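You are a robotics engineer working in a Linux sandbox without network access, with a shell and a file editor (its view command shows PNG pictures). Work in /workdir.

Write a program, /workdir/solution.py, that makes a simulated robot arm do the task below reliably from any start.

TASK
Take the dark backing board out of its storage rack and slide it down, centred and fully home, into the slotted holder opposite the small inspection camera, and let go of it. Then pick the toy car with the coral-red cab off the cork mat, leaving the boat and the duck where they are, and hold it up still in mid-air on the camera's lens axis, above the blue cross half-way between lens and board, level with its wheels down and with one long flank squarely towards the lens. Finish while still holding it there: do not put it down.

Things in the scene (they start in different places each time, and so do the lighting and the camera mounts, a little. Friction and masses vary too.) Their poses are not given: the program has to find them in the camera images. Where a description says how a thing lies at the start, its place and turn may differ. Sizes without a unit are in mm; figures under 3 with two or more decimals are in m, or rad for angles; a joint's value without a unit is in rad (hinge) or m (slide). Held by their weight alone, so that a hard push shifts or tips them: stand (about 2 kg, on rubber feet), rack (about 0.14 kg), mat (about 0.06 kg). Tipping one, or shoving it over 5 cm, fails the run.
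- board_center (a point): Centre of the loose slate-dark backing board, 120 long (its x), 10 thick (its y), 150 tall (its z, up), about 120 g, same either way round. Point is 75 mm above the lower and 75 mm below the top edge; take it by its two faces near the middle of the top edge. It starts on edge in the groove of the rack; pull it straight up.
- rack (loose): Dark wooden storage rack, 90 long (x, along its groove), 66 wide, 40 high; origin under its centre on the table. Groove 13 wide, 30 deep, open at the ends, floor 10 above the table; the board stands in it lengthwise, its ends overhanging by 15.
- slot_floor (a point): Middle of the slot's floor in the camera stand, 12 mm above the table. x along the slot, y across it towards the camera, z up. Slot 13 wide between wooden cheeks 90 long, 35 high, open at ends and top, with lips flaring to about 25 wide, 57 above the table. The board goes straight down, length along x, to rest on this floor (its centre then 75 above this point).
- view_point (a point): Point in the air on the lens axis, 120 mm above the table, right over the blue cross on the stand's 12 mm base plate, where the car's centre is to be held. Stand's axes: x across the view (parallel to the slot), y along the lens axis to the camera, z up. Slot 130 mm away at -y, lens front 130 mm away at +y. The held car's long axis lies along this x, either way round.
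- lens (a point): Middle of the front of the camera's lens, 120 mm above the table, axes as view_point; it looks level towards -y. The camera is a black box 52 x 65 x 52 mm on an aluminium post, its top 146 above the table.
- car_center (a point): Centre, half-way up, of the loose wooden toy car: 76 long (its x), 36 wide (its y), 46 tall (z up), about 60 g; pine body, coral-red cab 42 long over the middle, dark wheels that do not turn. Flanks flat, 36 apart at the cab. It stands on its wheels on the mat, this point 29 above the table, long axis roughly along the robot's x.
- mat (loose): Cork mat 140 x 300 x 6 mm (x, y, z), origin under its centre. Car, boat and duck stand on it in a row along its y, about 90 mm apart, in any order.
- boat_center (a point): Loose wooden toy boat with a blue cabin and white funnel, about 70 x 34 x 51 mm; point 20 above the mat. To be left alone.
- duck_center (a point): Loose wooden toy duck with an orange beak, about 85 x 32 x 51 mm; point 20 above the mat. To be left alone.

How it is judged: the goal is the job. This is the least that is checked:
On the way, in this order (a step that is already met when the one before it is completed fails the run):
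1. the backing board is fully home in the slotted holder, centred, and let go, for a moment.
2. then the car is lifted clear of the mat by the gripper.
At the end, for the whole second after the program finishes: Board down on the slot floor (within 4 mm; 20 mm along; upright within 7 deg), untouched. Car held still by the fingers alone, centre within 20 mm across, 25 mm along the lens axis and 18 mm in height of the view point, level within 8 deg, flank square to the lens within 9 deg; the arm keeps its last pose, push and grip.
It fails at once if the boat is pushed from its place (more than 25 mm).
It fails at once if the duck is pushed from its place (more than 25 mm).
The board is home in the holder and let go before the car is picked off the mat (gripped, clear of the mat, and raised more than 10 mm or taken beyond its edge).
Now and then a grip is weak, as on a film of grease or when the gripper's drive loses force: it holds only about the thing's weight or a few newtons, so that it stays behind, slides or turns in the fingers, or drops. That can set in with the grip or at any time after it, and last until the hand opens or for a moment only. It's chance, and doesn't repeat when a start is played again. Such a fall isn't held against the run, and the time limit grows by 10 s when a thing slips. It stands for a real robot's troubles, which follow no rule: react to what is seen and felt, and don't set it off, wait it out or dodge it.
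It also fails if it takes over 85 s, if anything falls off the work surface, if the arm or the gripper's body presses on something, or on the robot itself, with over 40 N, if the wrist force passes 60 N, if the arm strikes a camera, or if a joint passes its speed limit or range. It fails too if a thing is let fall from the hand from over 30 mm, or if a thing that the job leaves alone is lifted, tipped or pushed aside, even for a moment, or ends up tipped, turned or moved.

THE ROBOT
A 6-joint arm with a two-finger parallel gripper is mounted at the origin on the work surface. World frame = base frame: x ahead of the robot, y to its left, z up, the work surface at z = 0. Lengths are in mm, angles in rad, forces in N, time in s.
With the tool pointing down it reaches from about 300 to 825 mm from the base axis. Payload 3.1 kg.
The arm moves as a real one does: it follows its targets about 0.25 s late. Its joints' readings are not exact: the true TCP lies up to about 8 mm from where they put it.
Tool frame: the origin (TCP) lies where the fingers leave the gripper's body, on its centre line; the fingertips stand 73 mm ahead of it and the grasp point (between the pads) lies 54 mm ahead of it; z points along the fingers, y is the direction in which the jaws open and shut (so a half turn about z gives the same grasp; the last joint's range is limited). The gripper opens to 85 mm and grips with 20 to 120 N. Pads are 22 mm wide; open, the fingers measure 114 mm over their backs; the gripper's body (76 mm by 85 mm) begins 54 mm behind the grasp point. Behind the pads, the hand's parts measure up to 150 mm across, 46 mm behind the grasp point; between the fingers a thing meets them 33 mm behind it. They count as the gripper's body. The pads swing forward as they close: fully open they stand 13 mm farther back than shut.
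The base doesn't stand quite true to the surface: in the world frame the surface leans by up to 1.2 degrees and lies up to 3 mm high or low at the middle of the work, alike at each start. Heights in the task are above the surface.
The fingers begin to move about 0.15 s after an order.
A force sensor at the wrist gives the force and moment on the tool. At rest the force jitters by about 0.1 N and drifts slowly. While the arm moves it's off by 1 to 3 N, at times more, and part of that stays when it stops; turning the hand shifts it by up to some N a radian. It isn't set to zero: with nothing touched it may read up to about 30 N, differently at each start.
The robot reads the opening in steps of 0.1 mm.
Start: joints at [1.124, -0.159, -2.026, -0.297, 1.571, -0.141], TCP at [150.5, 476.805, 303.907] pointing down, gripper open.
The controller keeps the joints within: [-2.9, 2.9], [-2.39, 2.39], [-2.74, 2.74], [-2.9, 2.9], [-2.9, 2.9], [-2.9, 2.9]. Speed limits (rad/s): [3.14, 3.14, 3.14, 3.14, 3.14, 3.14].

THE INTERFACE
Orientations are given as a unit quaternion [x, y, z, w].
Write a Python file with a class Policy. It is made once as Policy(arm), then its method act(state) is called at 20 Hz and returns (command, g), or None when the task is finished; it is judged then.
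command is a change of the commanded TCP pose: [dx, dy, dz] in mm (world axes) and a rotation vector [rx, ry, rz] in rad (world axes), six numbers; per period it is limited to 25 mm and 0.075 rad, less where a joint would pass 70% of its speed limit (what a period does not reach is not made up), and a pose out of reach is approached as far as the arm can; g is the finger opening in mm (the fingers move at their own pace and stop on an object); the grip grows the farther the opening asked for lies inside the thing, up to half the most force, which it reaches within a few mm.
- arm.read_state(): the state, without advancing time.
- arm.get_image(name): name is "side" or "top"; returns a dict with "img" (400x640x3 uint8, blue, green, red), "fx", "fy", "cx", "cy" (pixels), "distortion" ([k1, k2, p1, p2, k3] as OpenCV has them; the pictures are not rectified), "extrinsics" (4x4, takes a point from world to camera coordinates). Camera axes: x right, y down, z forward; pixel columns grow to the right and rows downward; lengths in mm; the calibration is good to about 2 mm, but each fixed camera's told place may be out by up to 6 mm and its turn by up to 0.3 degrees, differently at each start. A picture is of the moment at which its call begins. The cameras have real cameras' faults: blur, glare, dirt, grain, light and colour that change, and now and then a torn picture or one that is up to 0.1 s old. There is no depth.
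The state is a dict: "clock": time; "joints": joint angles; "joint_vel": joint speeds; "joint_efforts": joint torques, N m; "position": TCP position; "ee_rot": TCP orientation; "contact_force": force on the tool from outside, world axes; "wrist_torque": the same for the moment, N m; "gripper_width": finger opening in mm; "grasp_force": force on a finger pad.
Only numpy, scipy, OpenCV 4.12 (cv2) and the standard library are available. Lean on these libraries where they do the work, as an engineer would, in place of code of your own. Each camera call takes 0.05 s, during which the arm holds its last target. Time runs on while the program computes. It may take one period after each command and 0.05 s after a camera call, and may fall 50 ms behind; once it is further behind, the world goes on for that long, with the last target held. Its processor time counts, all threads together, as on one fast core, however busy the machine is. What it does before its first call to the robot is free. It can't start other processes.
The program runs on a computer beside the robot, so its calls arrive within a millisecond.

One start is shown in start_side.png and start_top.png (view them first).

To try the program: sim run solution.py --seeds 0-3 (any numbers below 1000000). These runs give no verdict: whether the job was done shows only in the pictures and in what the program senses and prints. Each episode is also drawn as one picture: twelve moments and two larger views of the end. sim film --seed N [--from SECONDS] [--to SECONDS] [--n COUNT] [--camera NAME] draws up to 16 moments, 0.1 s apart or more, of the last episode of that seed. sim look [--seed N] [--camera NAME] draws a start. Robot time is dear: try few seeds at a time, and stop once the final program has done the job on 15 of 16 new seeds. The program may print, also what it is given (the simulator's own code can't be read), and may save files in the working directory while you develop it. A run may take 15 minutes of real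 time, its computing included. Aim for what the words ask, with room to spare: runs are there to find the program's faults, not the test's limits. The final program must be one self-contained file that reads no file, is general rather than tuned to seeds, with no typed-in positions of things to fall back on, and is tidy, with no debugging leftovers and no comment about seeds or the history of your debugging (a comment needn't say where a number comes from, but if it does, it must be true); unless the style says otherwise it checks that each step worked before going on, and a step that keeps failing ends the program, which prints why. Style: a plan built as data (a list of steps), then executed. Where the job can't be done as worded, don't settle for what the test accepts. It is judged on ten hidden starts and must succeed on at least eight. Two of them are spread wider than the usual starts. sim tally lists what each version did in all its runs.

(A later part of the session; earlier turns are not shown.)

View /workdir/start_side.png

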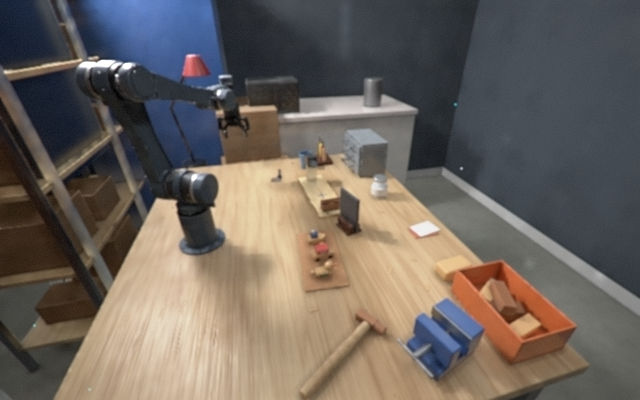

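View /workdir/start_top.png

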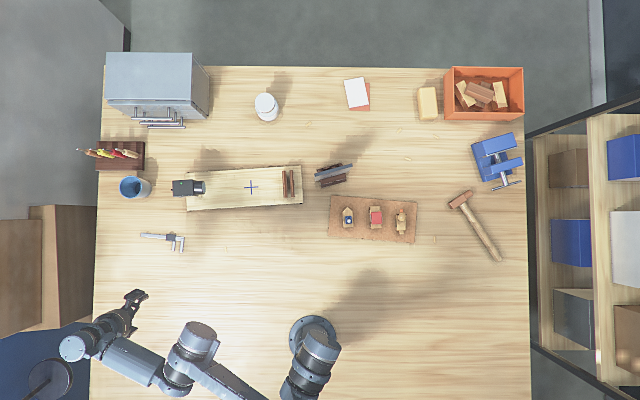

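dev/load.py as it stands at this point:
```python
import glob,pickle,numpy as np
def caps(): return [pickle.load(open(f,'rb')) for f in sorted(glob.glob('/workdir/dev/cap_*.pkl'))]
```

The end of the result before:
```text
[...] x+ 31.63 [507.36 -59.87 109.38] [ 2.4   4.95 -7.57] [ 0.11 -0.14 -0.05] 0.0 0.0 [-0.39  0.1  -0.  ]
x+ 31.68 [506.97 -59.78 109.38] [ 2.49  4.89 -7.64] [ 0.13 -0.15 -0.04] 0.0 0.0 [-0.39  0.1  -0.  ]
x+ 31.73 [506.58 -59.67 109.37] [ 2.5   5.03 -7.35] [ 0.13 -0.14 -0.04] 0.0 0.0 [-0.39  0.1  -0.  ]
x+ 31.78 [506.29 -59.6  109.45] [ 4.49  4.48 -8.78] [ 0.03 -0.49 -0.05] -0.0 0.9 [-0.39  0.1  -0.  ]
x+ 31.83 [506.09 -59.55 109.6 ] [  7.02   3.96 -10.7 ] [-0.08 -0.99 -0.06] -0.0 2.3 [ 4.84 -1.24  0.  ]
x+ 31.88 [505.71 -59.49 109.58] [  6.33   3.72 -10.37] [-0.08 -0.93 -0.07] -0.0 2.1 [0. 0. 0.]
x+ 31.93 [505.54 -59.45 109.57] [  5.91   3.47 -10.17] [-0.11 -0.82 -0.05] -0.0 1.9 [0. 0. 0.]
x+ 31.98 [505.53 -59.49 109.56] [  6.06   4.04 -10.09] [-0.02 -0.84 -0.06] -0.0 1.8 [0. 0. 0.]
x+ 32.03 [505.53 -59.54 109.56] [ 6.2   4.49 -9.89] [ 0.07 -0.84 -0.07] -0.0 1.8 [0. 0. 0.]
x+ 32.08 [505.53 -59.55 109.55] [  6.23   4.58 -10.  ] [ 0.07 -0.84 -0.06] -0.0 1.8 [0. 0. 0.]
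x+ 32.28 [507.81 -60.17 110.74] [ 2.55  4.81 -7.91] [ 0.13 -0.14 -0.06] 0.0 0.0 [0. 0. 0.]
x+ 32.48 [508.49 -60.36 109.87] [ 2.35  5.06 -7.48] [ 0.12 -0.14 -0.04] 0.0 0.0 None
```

```bash
cd /workdir; cat > dev/part_vision.py <<'E'
"""Seat the backing board in the camera stand, then hold the toy car up to the lens.

Things are found by fitting box models to the top camera's pictures. The offset between
that camera and the arm is measured by touching the heavy stand. Lengths are in mm.
A pose is (x, y, yaw); z is height above the table.
"""
from collections import Counter, namedtuple

import cv2
import numpy as np
from scipy.optimize import least_squares
from scipy.spatial.transform import Rotation

cv2.setNumThreads(1)

DT = 0.05
UP = np.array([0.0, 0.0, 1.0])

# Hand
TCP_TO_GRASP = 54
GRASP_TO_TIP = 19
PAD_HALF_WIDTH = 11
FINGER_BACK = 14          # centre line to the back of a shut finger, level with the grasp point
REACH = (300, 825)

# Things
PLATE_TOP, LIP_TOP, SLOT_Y = 12, 57, -130
HOLDER_HALF_LENGTH, HOLDER_HALF_WIDTH = 45, 18.5
BOARD_HEIGHT, BOARD_THICKNESS, RACK_FLOOR = 150, 10, 10
CAR_HEIGHT, CAR_WIDTH, MAT_TOP = 46, 36, 6
VIEW_HEIGHT = 120

# Heights of the grasp point
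BOARD_GRIP = 126          # above the board's lower edge
CAR_GRIP = 33             # above the bottom of the car's wheels
CRUISE = 215              # fingertips well over the board and the inspection camera
BOARD_CARRY = 100         # lower edge; clears the lips even if the board slides in the fingers
PARK = np.array([200.0, -240.0, 260.0])   # the arm hides nothing from the top camera


class StepFailed(Exception):
    """A step's check did not pass."""


def require(condition, complaint):
    if not condition:
        raise StepFailed(complaint)


# ---------------------------------------------------------------- geometry

def turn(yaw):
    c, s = np.cos(yaw), np.sin(yaw)
    return np.array([[c, -s, 0], [s, c, 0], [0, 0, 1]])


def place(points, pose):
    """From a thing's own axes to the scene's."""
    return np.asarray(points, float) @ turn(pose[2]).T + [pose[0], pose[1], 0]


def relative(points, pose):
    """From the scene's axes to a thing's own."""
    return (np.asarray(points, float) - [pose[0], pose[1], 0]) @ turn(pose[2])


def nearest_half_turn(yaw, reference):
    return reference + (yaw - reference + np.pi / 2) % np.pi - np.pi / 2


def in_reach(p):
    return p[0] > 150 and REACH[0] - 20 < np.hypot(p[0], p[1]) < REACH[1]


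def box(x, y, z):
    return np.array([(a, b, c) for a in x for b in y for c in z], float)


# (axis, is the upper side) -> corners of that face of a box
BOX_FACES = {(0, False): [0, 1, 3, 2], (0, True): [4, 5, 7, 6], (1, False): [0, 1, 5, 4],
             (1, True): [2, 3, 7, 6], (2, True): [1, 3, 7, 5]}

CROSS = [box((-25, 25), (-1.5, 1.5), (12, 12.1)), box((-1.5, 1.5), (-25, 25), (12, 12.1))]
HOLDER = [box((-45, 45), (-18.5, -6.5), (12, 57)), box((-45, 45), (6.5, 18.5), (12, 57))]
STAND = [box((-65, 65), (-175, 150), (2, 12)), *CROSS, *(b + (0, SLOT_Y, 0) for b in HOLDER)]
BOARD = box((-60, 60), (-5, 5), (0, BOARD_HEIGHT))
BOARD_IN_RACK = [box((-45, 45), (-33, 33), (0, 10)), box((-45, 45), (-22, -6.5), (10, 40)),
                 box((-45, 45), (6.5, 22), (10, 40)), BOARD + RACK_FLOOR * UP]
BOARD_IN_SLOT = [*HOLDER, BOARD + PLATE_TOP * UP]
ROOF = [box((-21, 21), (-18, 18), (51, 52))]
CAR = [box((-38, 38), (-18, 18), (12, 34)), box((-21, 21), (-18, 18), (34, 52))]


# ---------------------------------------------------------------- vision

def high_pass(image, sigma):
    return image - cv2.GaussianBlur(image, (0, 0), sigma)


def square(size):
    return np.ones((size, size), np.uint8)


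def peaks(score, size, count):
    """Pixels (u, v) of the strongest local maxima."""
    found = np.argwhere((score == cv2.dilate(score, square(size))) & (score > 0))
    return found[np.argsort(-score[tuple(found.T)])[:count], ::-1]


class View:
    """The median of a few pictures from one camera, with the camera's model."""

    def __init__(self, frames):
        first = frames[0]
        self.log = np.log(np.median([f["img"] for f in frames], 0).astype(np.float32) + 10)
        self.K = np.array([[first["fx"], 0, first["cx"]], [0, first["fy"], first["cy"]], [0, 0, 1]])
        self.distortion = np.asarray(first["distortion"], float)
        extrinsics = np.asarray(first["extrinsics"], float)
        self.R, self.t = extrinsics[:3, :3], extrinsics[:3, 3]
        self.eye = -self.R.T @ self.t

    def project(self, points):
        points = np.asarray(points, float)
        pixels, _ = cv2.projectPoints(points.reshape(-1, 3), self.R, self.t, self.K, self.distortion)
        return pixels.reshape(*points.shape[:-1], 2)

    def locate(self, pixel, z):
        """The point at height z that a pixel shows."""
        ray = self.R.T @ [*cv2.undistortPoints(np.array([[pixel]], float), self.K, self.distortion).ravel(), 1]
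        return self.eye + ray * (z - self.eye[2]) / ray[2]

    def window(self, model, pose, margin):
        """The picture's rows and columns round a model, and their top left pixel."""
        pixels = self.project(place(np.vstack(model), pose))
        lo = np.maximum(np.floor(pixels.min(0)) - margin, 0).astype(int)
        hi = np.minimum(np.ceil(pixels.max(0)) + margin + 1, self.log.shape[1::-1]).astype(int)
        return np.s_[lo[1]:hi[1], lo[0]:hi[0]], lo

    def outline(self, model, pose, window, corner):
        shape = np.zeros(self.log[window].shape[:2], np.uint8)
        for pixels in self.project(place(model, pose)) - corner:
            cv2.fillConvexPoly(shape, cv2.convexHull(np.rint(pixels * 16).astype(np.int32)), 1, shift=4)
        return shape

    def faces(self, model, pose, window, corner, fine=5):
        """For each visible face of a model, the share of each pixel that it covers."""
        height, width = self.log[window].shape[:2]
        eye = relative(self.eye, pose)
        labels = np.zeros((height * fine, width * fine), np.uint8)
        far_to_near = sorted(model, key=lambda part: (part[0, 2], -abs(part[:, 1].mean() - eye[1])))
        count = 0
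        for part, pixels in zip(far_to_near, self.project(place(far_to_near, pose))):
            pixels = np.rint(((pixels - corner + 0.5) * fine - 0.5) * 16).astype(np.int32)
            for (axis, upper), corners in BOX_FACES.items():
                if (eye[axis] > part[corners[0], axis]) == upper:
                    count += 1
                    cv2.fillConvexPoly(labels, pixels[corners], count, shift=4)
        covers = (cv2.resize(cv2.compare(labels, k + 1, cv2.CMP_EQ), (width, height), interpolation=cv2.INTER_AREA)
                  for k in range(count))
        return [cv2.GaussianBlur(cover / np.float32(255), (3, 3), 0.45) for cover in covers]

    def match(self, image, model, point, yaws, reach):
        """Best match of a model's outline within some pixels of a point: (score, pose)."""
        z = np.vstack(model)[:, 2].mean()
        best_score, best_pose = -1, None
        for yaw in yaws:
            pose = (point[0], point[1], yaw)
            window, corner = self.window(model, pose, 4)
            wide, wide_corner = self.window(model, pose, 4 + reach)
            shape = high_pass(self.outline(model, pose, window, corner).astype(np.float32), 4)
            _, score, _, at = cv2.minMaxLoc(cv2.matchTemplate(image[wide], shape, cv2.TM_CCOEFF_NORMED))
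            if score > best_score:
                pixel = self.project([point[0], point[1], z]) + at + wide_corner - corner
                best_score, best_pose = score, np.array([*self.locate(pixel, z)[:2], yaw])
        return best_score, best_pose

    def fit(self, image, model, pose, detail=2.0):
        """Refine a pose by drawing the model, each face in whatever colour suits the picture.

        Only fine detail is compared, so shadows and glare count for little.
        Returns the pose and the share of that detail which the model explains.
        """
        window, corner = self.window(model, pose, 6)
        near = cv2.dilate(self.outline(model, pose, window, corner), square(7)) > 0
        seen = high_pass(image[window], detail)[near].reshape(near.sum(), -1).astype(float)
        scale = np.array([1, 1, 1 / np.abs(np.vstack(model)[:, :2]).max()])

        def residual(shift):
            faces = self.faces(model, pose + shift * scale, window, corner)
            drawn = np.array([high_pass(face, detail)[near] for face in faces], float)
            colours = np.linalg.solve(drawn @ drawn.T + 1e-3 * np.eye(len(drawn)), drawn @ seen)
            return (seen - drawn.T @ colours).ravel()

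        def slope(shift):
            return np.array([residual(shift + e) - residual(shift - e) for e in 0.7 * np.eye(3)]).T / 1.4

        best = least_squares(residual, np.zeros(3), slope, x_scale=3.0, max_nfev=10, ftol=2e-3)
        return pose + best.x * scale, 1 - 2 * best.cost / (seen ** 2).sum()


def find_stand(view):
    """Pose of the stand, with its origin on the blue cross."""
    b, g, r = cv2.split(view.log)
    blue = cv2.morphologyEx(b - r - 0.5 * g, cv2.MORPH_TOPHAT, square(5))
    spots = [view.locate(p, PLATE_TOP) for p in peaks(cv2.GaussianBlur(blue, (0, 0), 2.5), 9, 400)]
    yaws = np.radians(np.arange(-45, 45, 9))
    found = [view.match(blue, CROSS, p, yaws, 2) for p in spots if in_reach(p)]
    require(found, "no blue cross in sight")
    cross, quality = view.fit(blue, CROSS, max(found, key=lambda f: f[0])[1])
    require(quality > 0.55, "no blue cross in sight")
    ways = [cross + (0, 0, k * np.pi / 2) for k in (-1, 0, 1, 2)]
    dark = high_pass(-g, 4)
    way = max(ways, key=lambda w: view.match(dark, HOLDER, place((0, SLOT_Y, 0), w), [w[2]], 2)[0])
    stand, _ = view.fit(view.log, STAND, way)
    require(np.linalg.norm(stand[:2] - cross[:2]) < 4, "the cross and the holder do not agree")
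    return stand


def darkness(view):
    red = view.log[..., 2]
    return cv2.morphologyEx(cv2.GaussianBlur(red, (0, 0), 1), cv2.MORPH_CLOSE, square(45)) - red


def find_board_in_rack(view):
    """Pose of the board standing in its rack, or None."""
    dark = darkness(view)
    spots = [view.locate(p, 60) for p in peaks(cv2.GaussianBlur(dark, (0, 0), 7), 15, 80)]
    edges, yaws = high_pass(dark, 4), np.radians(np.arange(0, 180, 6))
    found = [view.match(edges, BOARD_IN_RACK, p, yaws, 8) for p in spots if in_reach(p)]
    for _, pose in sorted(found, key=lambda f: -f[0])[:3]:
        pose, quality = view.fit(view.log, BOARD_IN_RACK, pose)
        if quality > 0.36:
            return pose
    return None


def find_car(view):
    """Pose of the car standing on its wheels, or None."""
    b, g, r = cv2.split(view.log)
    coral = r - g + 0.7 * (b - g)
    coral -= cv2.morphologyEx(cv2.GaussianBlur(coral, (0, 0), 1), cv2.MORPH_OPEN, square(21))
    spots = [view.locate(p, 52) for p in peaks(cv2.GaussianBlur(coral, (0, 0), 3), 11, 60)]
    edges, yaws = high_pass(coral, 4), np.radians(np.arange(-45, 45, 10))
    found = [view.match(edges, ROOF, p, yaws, 4) for p in spots if in_reach(p)]
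    for _, pose in sorted(found, key=lambda f: -f[0])[:3]:
        roof, roof_quality = view.fit(coral, ROOF, pose, detail=4)
        fits = [view.fit(view.log, CAR, roof + (0, 0, way)) for way in (0, np.pi / 2)]
        car, quality = max(fits, key=lambda f: f[1])
        if roof_quality > 0.5 and quality > 0.27:
            return car
    return None
E
cat > dev/part_motion.py <<'E'


# ---------------------------------------------------------------- motion

class Hand:
    """Moves the downward-pointing hand. Motions are generators of one command a period.

    Positions are those of the grasp point, in the scene as the top camera sees it.
    """

    def __init__(self, state):
        self.state = state
        self.offset = np.zeros(3)       # what the arm reads, less the place in the scene
        self.opening = state["gripper_width"]
        self.target = self.position
        x_axis = Rotation.from_quat(state["ee_rot"]).apply([1, 0, 0])
        self.yaw = np.arctan2(x_axis[1], x_axis[0])

    @property
    def position(self):
        return self.state["position"] - TCP_TO_GRASP * UP - self.offset

    @property
    def force(self):
        return np.array(self.state["contact_force"])

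    @property
    def width(self):
        return self.state["gripper_width"]

    def register(self, error):
        """Take up a measured error between the arm's readings and the scene."""
        self.offset = self.offset + error
        self.target = self.target - error

    def step(self, shift, twist=0.0):
        self.target = self.target + shift
        self.yaw += twist
        return np.array([*shift, 0, 0, twist])

    def wait(self, seconds):
        for _ in range(round(seconds / DT)):
            yield np.zeros(6)

    def settle(self):
        yield from self.wait(0.2)
        for _ in range(16):
            before = self.position
            yield np.zeros(6)
            if np.linalg.norm(self.position - before) < 0.25:
                break

    def trim(self):
        """Command whatever the arm at rest still lacks of its target."""
        for _ in range(4):
            shift = self.target - self.position
            wanted = Rotation.from_euler("xz", [np.pi, self.yaw])
            twist = (wanted * Rotation.from_quat(self.state["ee_rot"]).inv()).as_rotvec()
            if np.linalg.norm(shift) < 1.5 and np.linalg.norm(twist) < 0.006:
                return
            periods = 1 + int(max(np.linalg.norm(shift) / 5, np.linalg.norm(twist) / 0.03))
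            for _ in range(periods):
                yield np.r_[shift, twist] / periods
            yield from self.settle()
        require(np.linalg.norm(self.target - self.position) < 4, "the arm does not reach its target")

    def move(self, points, yaw=None, speed=350, exact=False):
        """Pass through points, rounding the corners and turning along the longest level leg."""
        legs = np.diff([self.target, *points], axis=0)
        twists = np.zeros(len(legs))
        twists[np.argmax(np.linalg.norm(legs[:, :2], axis=1))] = 0 if yaw is None else yaw - self.yaw
        legs = np.column_stack([legs, twists])
        lengths = np.linalg.norm(legs[:, :3], axis=1)
        times = np.max([1.5 * lengths / speed, 1.5 * np.abs(twists) / 1.2, np.sqrt(lengths / 250)], 0) + DT
        overlaps = 0.3 * np.minimum(times[:-1], times[1:])
        starts = np.r_[0, np.cumsum(times[:-1] - overlaps)]
        clock = np.arange(0, starts[-1] + times[-1] + DT, DT)
        done = np.clip((clock[:, None] - starts) / times, 0, 1)
        rest = self.force
        for change in np.diff((3 - 2 * done) * done ** 2 @ legs, axis=0):
            if np.linalg.norm(self.force - rest) > 18:
                yield from self.recoil()
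                raise StepFailed("the hand met something on its way")
            yield self.step(change[:3], change[3])
        yield from self.settle()
        if exact:
            yield from self.trim()

    def recoil(self, distance=3.0):
        """Call back what the arm has yet to travel, and a little more."""
        lag = self.target - self.position
        back = -lag * (1 + distance / max(np.linalg.norm(lag), 1e-6))
        periods = 1 + int(np.linalg.norm(back) / 20)
        for _ in range(periods):
            yield self.step(back / periods)
        yield from self.settle()

    def creep(self, direction, speed):
        """One period along a direction, steering back on to the line of the target."""
        error = self.target - self.position
        steer = 0.08 * (error - (error @ direction) * direction)
        return self.step(direction * speed * DT) + np.r_[steer, 0, 0, 0]

    def rest_force(self):
        readings = []
        for _ in range(3):
            yield np.zeros(6)
            readings.append(self.force)
        return np.mean(readings, 0)

    def feel(self, direction, distance, speed):
        """Advance empty-handed until something is touched; returns where, or None."""
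        rest = yield from self.rest_force()
        for _ in range(round(distance / speed / DT)):
            yield self.creep(direction, speed)
            if self.state["grasp_force"] > 0.3 or (rest - self.force) @ direction > 2.5:
                touch = self.position
                yield self.step(-direction * (0.25 * speed + 6))
                yield from self.wait(0.15)
                return touch
        yield from self.settle()
        return None

    def fingers(self, opening, speed=150):
        """Take the fingers to an opening, or on to whatever is between them."""
        while self.opening != opening:
            gap = opening - self.opening
            self.opening = opening if abs(gap) <= speed * DT else self.opening + np.sign(gap) * speed * DT
            yield np.zeros(6)
        yield from self.wait(0.3)

    def holds(self, thickness):
        return abs(self.width - thickness) < 4


# ---------------------------------------------------------------- the job

class Job:
    """The steps of the plan, and what they have found out so far."""

    def __init__(self, arm, hand):
        self.arm, self.hand = arm, hand
        self.stand = self.board = self.car = None

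    def look(self, camera, count=3):
        return View([self.arm.get_image(camera) for _ in range(count)])

    def on_stand(self, x, y, z):
        return place((x, y, z), self.stand)

    def fly_to(self, point, yaw, exact=True):
        """Up, across at a safe height and down to a point."""
        here = self.hand.target
        height = max(CRUISE, point[2])
        yield from self.hand.move([[*here[:2], max(height, here[2])], [*point[:2], height], point], yaw, exact=exact)

    def survey(self):
        view = self.look("top", 5)
        self.stand = find_stand(view)
        self.board = find_board_in_rack(view)
        require(self.board is not None, "the board is not standing in its rack")
        yield from self.hand.wait(DT)

    def feel_stand(self):
        hand, (x_axis, y_axis, _) = self.hand, turn(self.stand[2]).T
        hand.opening = 0
        height = PLATE_TOP + GRASP_TO_TIP
        yield from self.fly_to(self.on_stand(0, SLOT_Y + 55, height + 14), self.stand[2] + np.pi / 2, exact=False)
        touch = yield from hand.feel(-UP, 30, 8)
        require(touch is not None, "the stand's plate was not felt")
        hand.register((touch[2] - height) * UP)

        height = LIP_TOP + 2
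        side = SLOT_Y + HOLDER_HALF_WIDTH + PAD_HALF_WIDTH
        yield from hand.move([self.on_stand(0, side + 20, height)], exact=True)
        touch = yield from hand.feel(-y_axis, 42, 14)
        require(touch is not None, "the holder's side was not felt")
        hand.register((relative(touch, self.stand)[1] - side) * y_axis)

        end = -HOLDER_HALF_LENGTH - FINGER_BACK
        yield from hand.move([self.on_stand(0, side + 12, height), self.on_stand(end - 22, side + 12, height),
                              self.on_stand(end - 22, SLOT_Y + 10, height)])
        touch = yield from hand.feel(x_axis, 44, 14)
        require(touch is not None, "the holder's end was not felt")
        hand.register((relative(touch, self.stand)[0] - end) * x_axis)
        yield from hand.move([hand.target - 8 * x_axis])

    def grip_board(self):
        hand = self.hand
        grip = np.array([*self.board[:2], RACK_FLOOR + BOARD_GRIP])
        yield from hand.move([[*hand.target[:2], CRUISE]])
        hand.opening = 40
        yield from self.fly_to(grip + 55 * UP, nearest_half_turn(self.board[2], self.stand[2] + 0.6))
        touch = yield from hand.feel(-UP, 55, 35)
        require(touch is None, "a finger came down on the board")
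        yield from hand.fingers(0, 50)
        require(hand.holds(BOARD_THICKNESS), "the fingers did not close on the board")

    def lift_board(self):
        hand = self.hand
        yield from hand.move([[*hand.target[:2], BOARD_CARRY + BOARD_GRIP]], speed=150)
        require(hand.holds(BOARD_THICKNESS), "the board stayed behind")

    def carry_board(self):
        hand = self.hand
        yield from hand.move([self.on_stand(0, SLOT_Y, BOARD_CARRY + BOARD_GRIP)], self.stand[2], exact=True)
        require(hand.holds(BOARD_THICKNESS), "the board fell on the way")

    def seat_board(self):
        hand, across = self.hand, turn(self.stand[2])[:, 1]
        rest = yield from hand.rest_force()
        while (gap := hand.position[2] - BOARD_GRIP - PLATE_TOP) > -7:
            push = hand.force - rest
            if push[2] > 3:
                yield hand.step(4 * UP)
                break
            side = push @ across
            give = np.clip(0.15 * (side - np.clip(side, -0.6, 0.6)), -0.5, 0.5)
            yield hand.creep(-UP, 20 if gap > 11 else 6) + hand.step(give * across)
        print("gap", gap, relative(hand.position, self.stand))
        yield from hand.settle()

    def release_board(self):
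        hand = self.hand
        yield from hand.fingers(40, 80)
        yield from self.fly_to(PARK, 0.0, exact=False)

    def locate_car(self):
        self.car = find_car(self.look("top", 5))
        require(self.car is not None, "the car is not in sight on its wheels")
        yield from self.hand.wait(DT)

    def grip_car(self):
        hand = self.hand
        grip = np.array([*self.car[:2], MAT_TOP + CAR_GRIP])
        hand.opening = CAR_WIDTH + 15
        yield from self.fly_to(grip + 48 * UP, nearest_half_turn(self.car[2], self.stand[2]))
        touch = yield from hand.feel(-UP, 48, 24)
        require(touch is None, "a finger came down on something")
        yield from hand.fingers(CAR_WIDTH - 12, 40)
        require(hand.holds(CAR_WIDTH), "the fingers did not close on the car")

    def lift_car(self):
        hand = self.hand
        yield from hand.move([[*hand.target[:2], VIEW_HEIGHT - CAR_HEIGHT / 2 + CAR_GRIP]], speed=150)
        require(hand.holds(CAR_WIDTH), "the car stayed behind")

    def present_car(self):
        hand = self.hand
        yield from self.fly_to(self.on_stand(0, 0, VIEW_HEIGHT - CAR_HEIGHT / 2 + CAR_GRIP), self.stand[2])
        require(hand.holds(CAR_WIDTH), "the car fell on the way")


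Step = namedtuple("Step", "name action")
PLAN = [Step(a.__name__, a) for a in (Job.survey, Job.feel_stand, Job.grip_board, Job.lift_board, Job.carry_board,
        Job.seat_board, Job.release_board, Job.locate_car, Job.grip_car, Job.lift_car, Job.present_car)]


class Policy:
    def __init__(self, arm):
        self.hand = Hand(arm.read_state())
        self.job = Job(arm, self.hand)
        self.commands = self.execute(PLAN)

    def execute(self, plan):
        for step in plan:
            try:
                yield from step.action(self.job)
            except StepFailed as why:
                print(step.name, why)
                return

    def act(self, state):
        self.hand.state = state
        command = next(self.commands, None)
        return None if command is None else (command, self.hand.opening)
E
cat > dev/tail.py <<'E'


# ======== development logging ========
import pickle, time as _t, functools
LOG = {'ticks': [], 'pics': [], 'tag': ''}
SNAP = {'grip_board','lift_board','carry_board','seat_board','grip_car','lift_car','present_car'}
def _wrap(step):
    def action(job):
        LOG['tag'] = step.action.__name__
        try:
            r = yield from step.action(job)
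        finally:
            h = job.hand
            print('%5.1f %-14s pos %s w %.1f gf %.1f off %s' % (h.state['clock'], step.action.__name__, h.position.round(1), h.width, h.state['grasp_force'], h.offset.round(1)))
        if step.action.__name__ in SNAP:
            job.look('side', 3)
        return r
    return step._replace(action=action)
PLAN[:] = [_wrap(s) for s in PLAN]
_look = Job.look
def look(self, camera, count=3):
    fr = [self.arm.get_image(camera) for _ in range(count)]
    LOG['pics'].append(dict(tag=LOG['tag'], camera=camera, frames=fr, pos=self.hand.position, yaw=self.hand.yaw, clock=self.hand.state['clock']))
    return View(fr)
Job.look = look
_act = Policy.act
def act(self, state):
    r = _act(self, state)
    LOG['ticks'].append((LOG['tag'], state, self.hand.position, self.hand.target.copy(), self.hand.opening))
    if r is None:
        j = self.job
        LOG.update(stand=j.stand, board=j.board, car=j.car, offset=self.hand.offset)
        name = 'run_%d_%d' % (j.stand[0], j.stand[1]) if j.stand is not None else 'run_none_%d' % _t.time()
        pickle.dump(LOG, open('/workdir/dev/%s.pk' % name, 'wb'))
        tags = []
        for t in LOG['ticks']:
            if not tags or tags[-1][0] != t[0]: tags.append([t[0], t[1]['contact_force'], 0])
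            tags[-1][2] = max(tags[-1][2], np.linalg.norm(t[1]['contact_force'] - tags[-1][1]))
        print(name, 'peaks', [(t[0], round(float(t[2]))) for t in tags if t[2] > 6])
    return r
Policy.act = act
E
cat > dev/build.sh <<'E'
cd /workdir; cat dev/part_vision.py dev/part_motion.py > solution.py; cat solution.py dev/tail.py > dev/logged.py
E
sh dev/build.sh; cd dev; cat > t3.py <<'E'
import sys;sys.path.insert(0,'/workdir')
from solution import *
from load import *
import time
for c in caps():
    v=View(c['top']);o=[]
    for f in (find_stand,find_board_in_rack,find_car):
        t=time.time()
        try:r=f(v)
        except StepFailed as e: r=None;print(e)
        o+=[None if r is None else (r*(1,1,57.3)).round(1),round(time.time()-t,2)]
    print(*o)
E
OMP_NUM_THREADS=1 python3 t3.py
```

```text
[467.6 250.7  12.8] 3.35 [ 585.7 -285.4   82.6] 2.23 [ 406.1 -206.5  -22.7] 0.63
[483.6  70.  -14.4] 2.86 [ 583.1 -140.4  108. ] 1.99 [ 412.7 -410.2    8.5] 0.86
[498.2 161.8  -6.2] 3.04 [ 617.9 -189.5   59.4] 2.12 [ 437.6 -201.3   21. ] 0.7
[554.5 180.3 -12.5] 2.87 [ 619.4 -217.9   97. ] 2.56 [ 448.7 -161.6    7.1] 0.43
[498.  232.9  -6.7] 2.25 [ 646.3 -243.5   80.2] 2.24 [ 421.8 -299.4   10.3] 0.59
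[479.4 273.2 -11.7] 2.03 [ 582.1 -223.5   70.5] 2.0 [436.3 -62.8   9.7] 0.29
[486.1 156.4  -3.5] 1.6 [607.5 -77.4  71.8] 1.38 [ 379.1 -250.5  -14.5] 0.19
[547.7 233.6 -87.2] 1.67 [ 664.7 -236.8   58.2] 2.13 [ 522.1 -328.4   12.9] 0.41
[505.9 262.4  -7.6] 2.51 [559.7 -59.1 101.4] 2.52 [ 418.4 -115.2    1.4] 0.44
[586.2 199.8   7.7] 2.36 [598.1 -74.4  88.4] 1.72 [ 477.7 -288.     5.9] 0.36
[564.7 109.2 -10.3] 2.58 [ 641.1 -150.5  109.1] 2.04 [ 484.1 -397.6   35.7] 0.43
[457.6 200.   -7.7] 2.42 [678.1 -52.7 106.8] 2.52 [ 344.5 -321.7   10. ] 0.39
[503.6 148.8   1.9] 1.6 [ 658.7 -269.5   91.9] 1.71 [ 429.  -410.2  -10.1] 0.43
[441.6 262.6 -13.4] 2.08 [ 589.7 -226.4   52.2] 1.81 [ 424.8 -127.7   17.3] 0.37
[419.  268.7   8.6] 1.92 [ 566.4 -141.3   88.4] 2.38 [ 410.8 -172.   -16.8] 0.3
[470.8  99.   -4.3] 1.83 [ 609.4 -182.1   87.9] 2.61 [ 397.3 -353.4    4.2] 0.4
[520.2 256.9 -13. ] 2.19 [ 632.3 -112.9  110.6] 2.73 [ 452.2 -189.2    5.1] 0.46
[461.  105.3  -3.9] 2.32 [ 635.4 -288.9   72.5] 2.52 [ 371.1 -213.1  -19.7] 0.43
```

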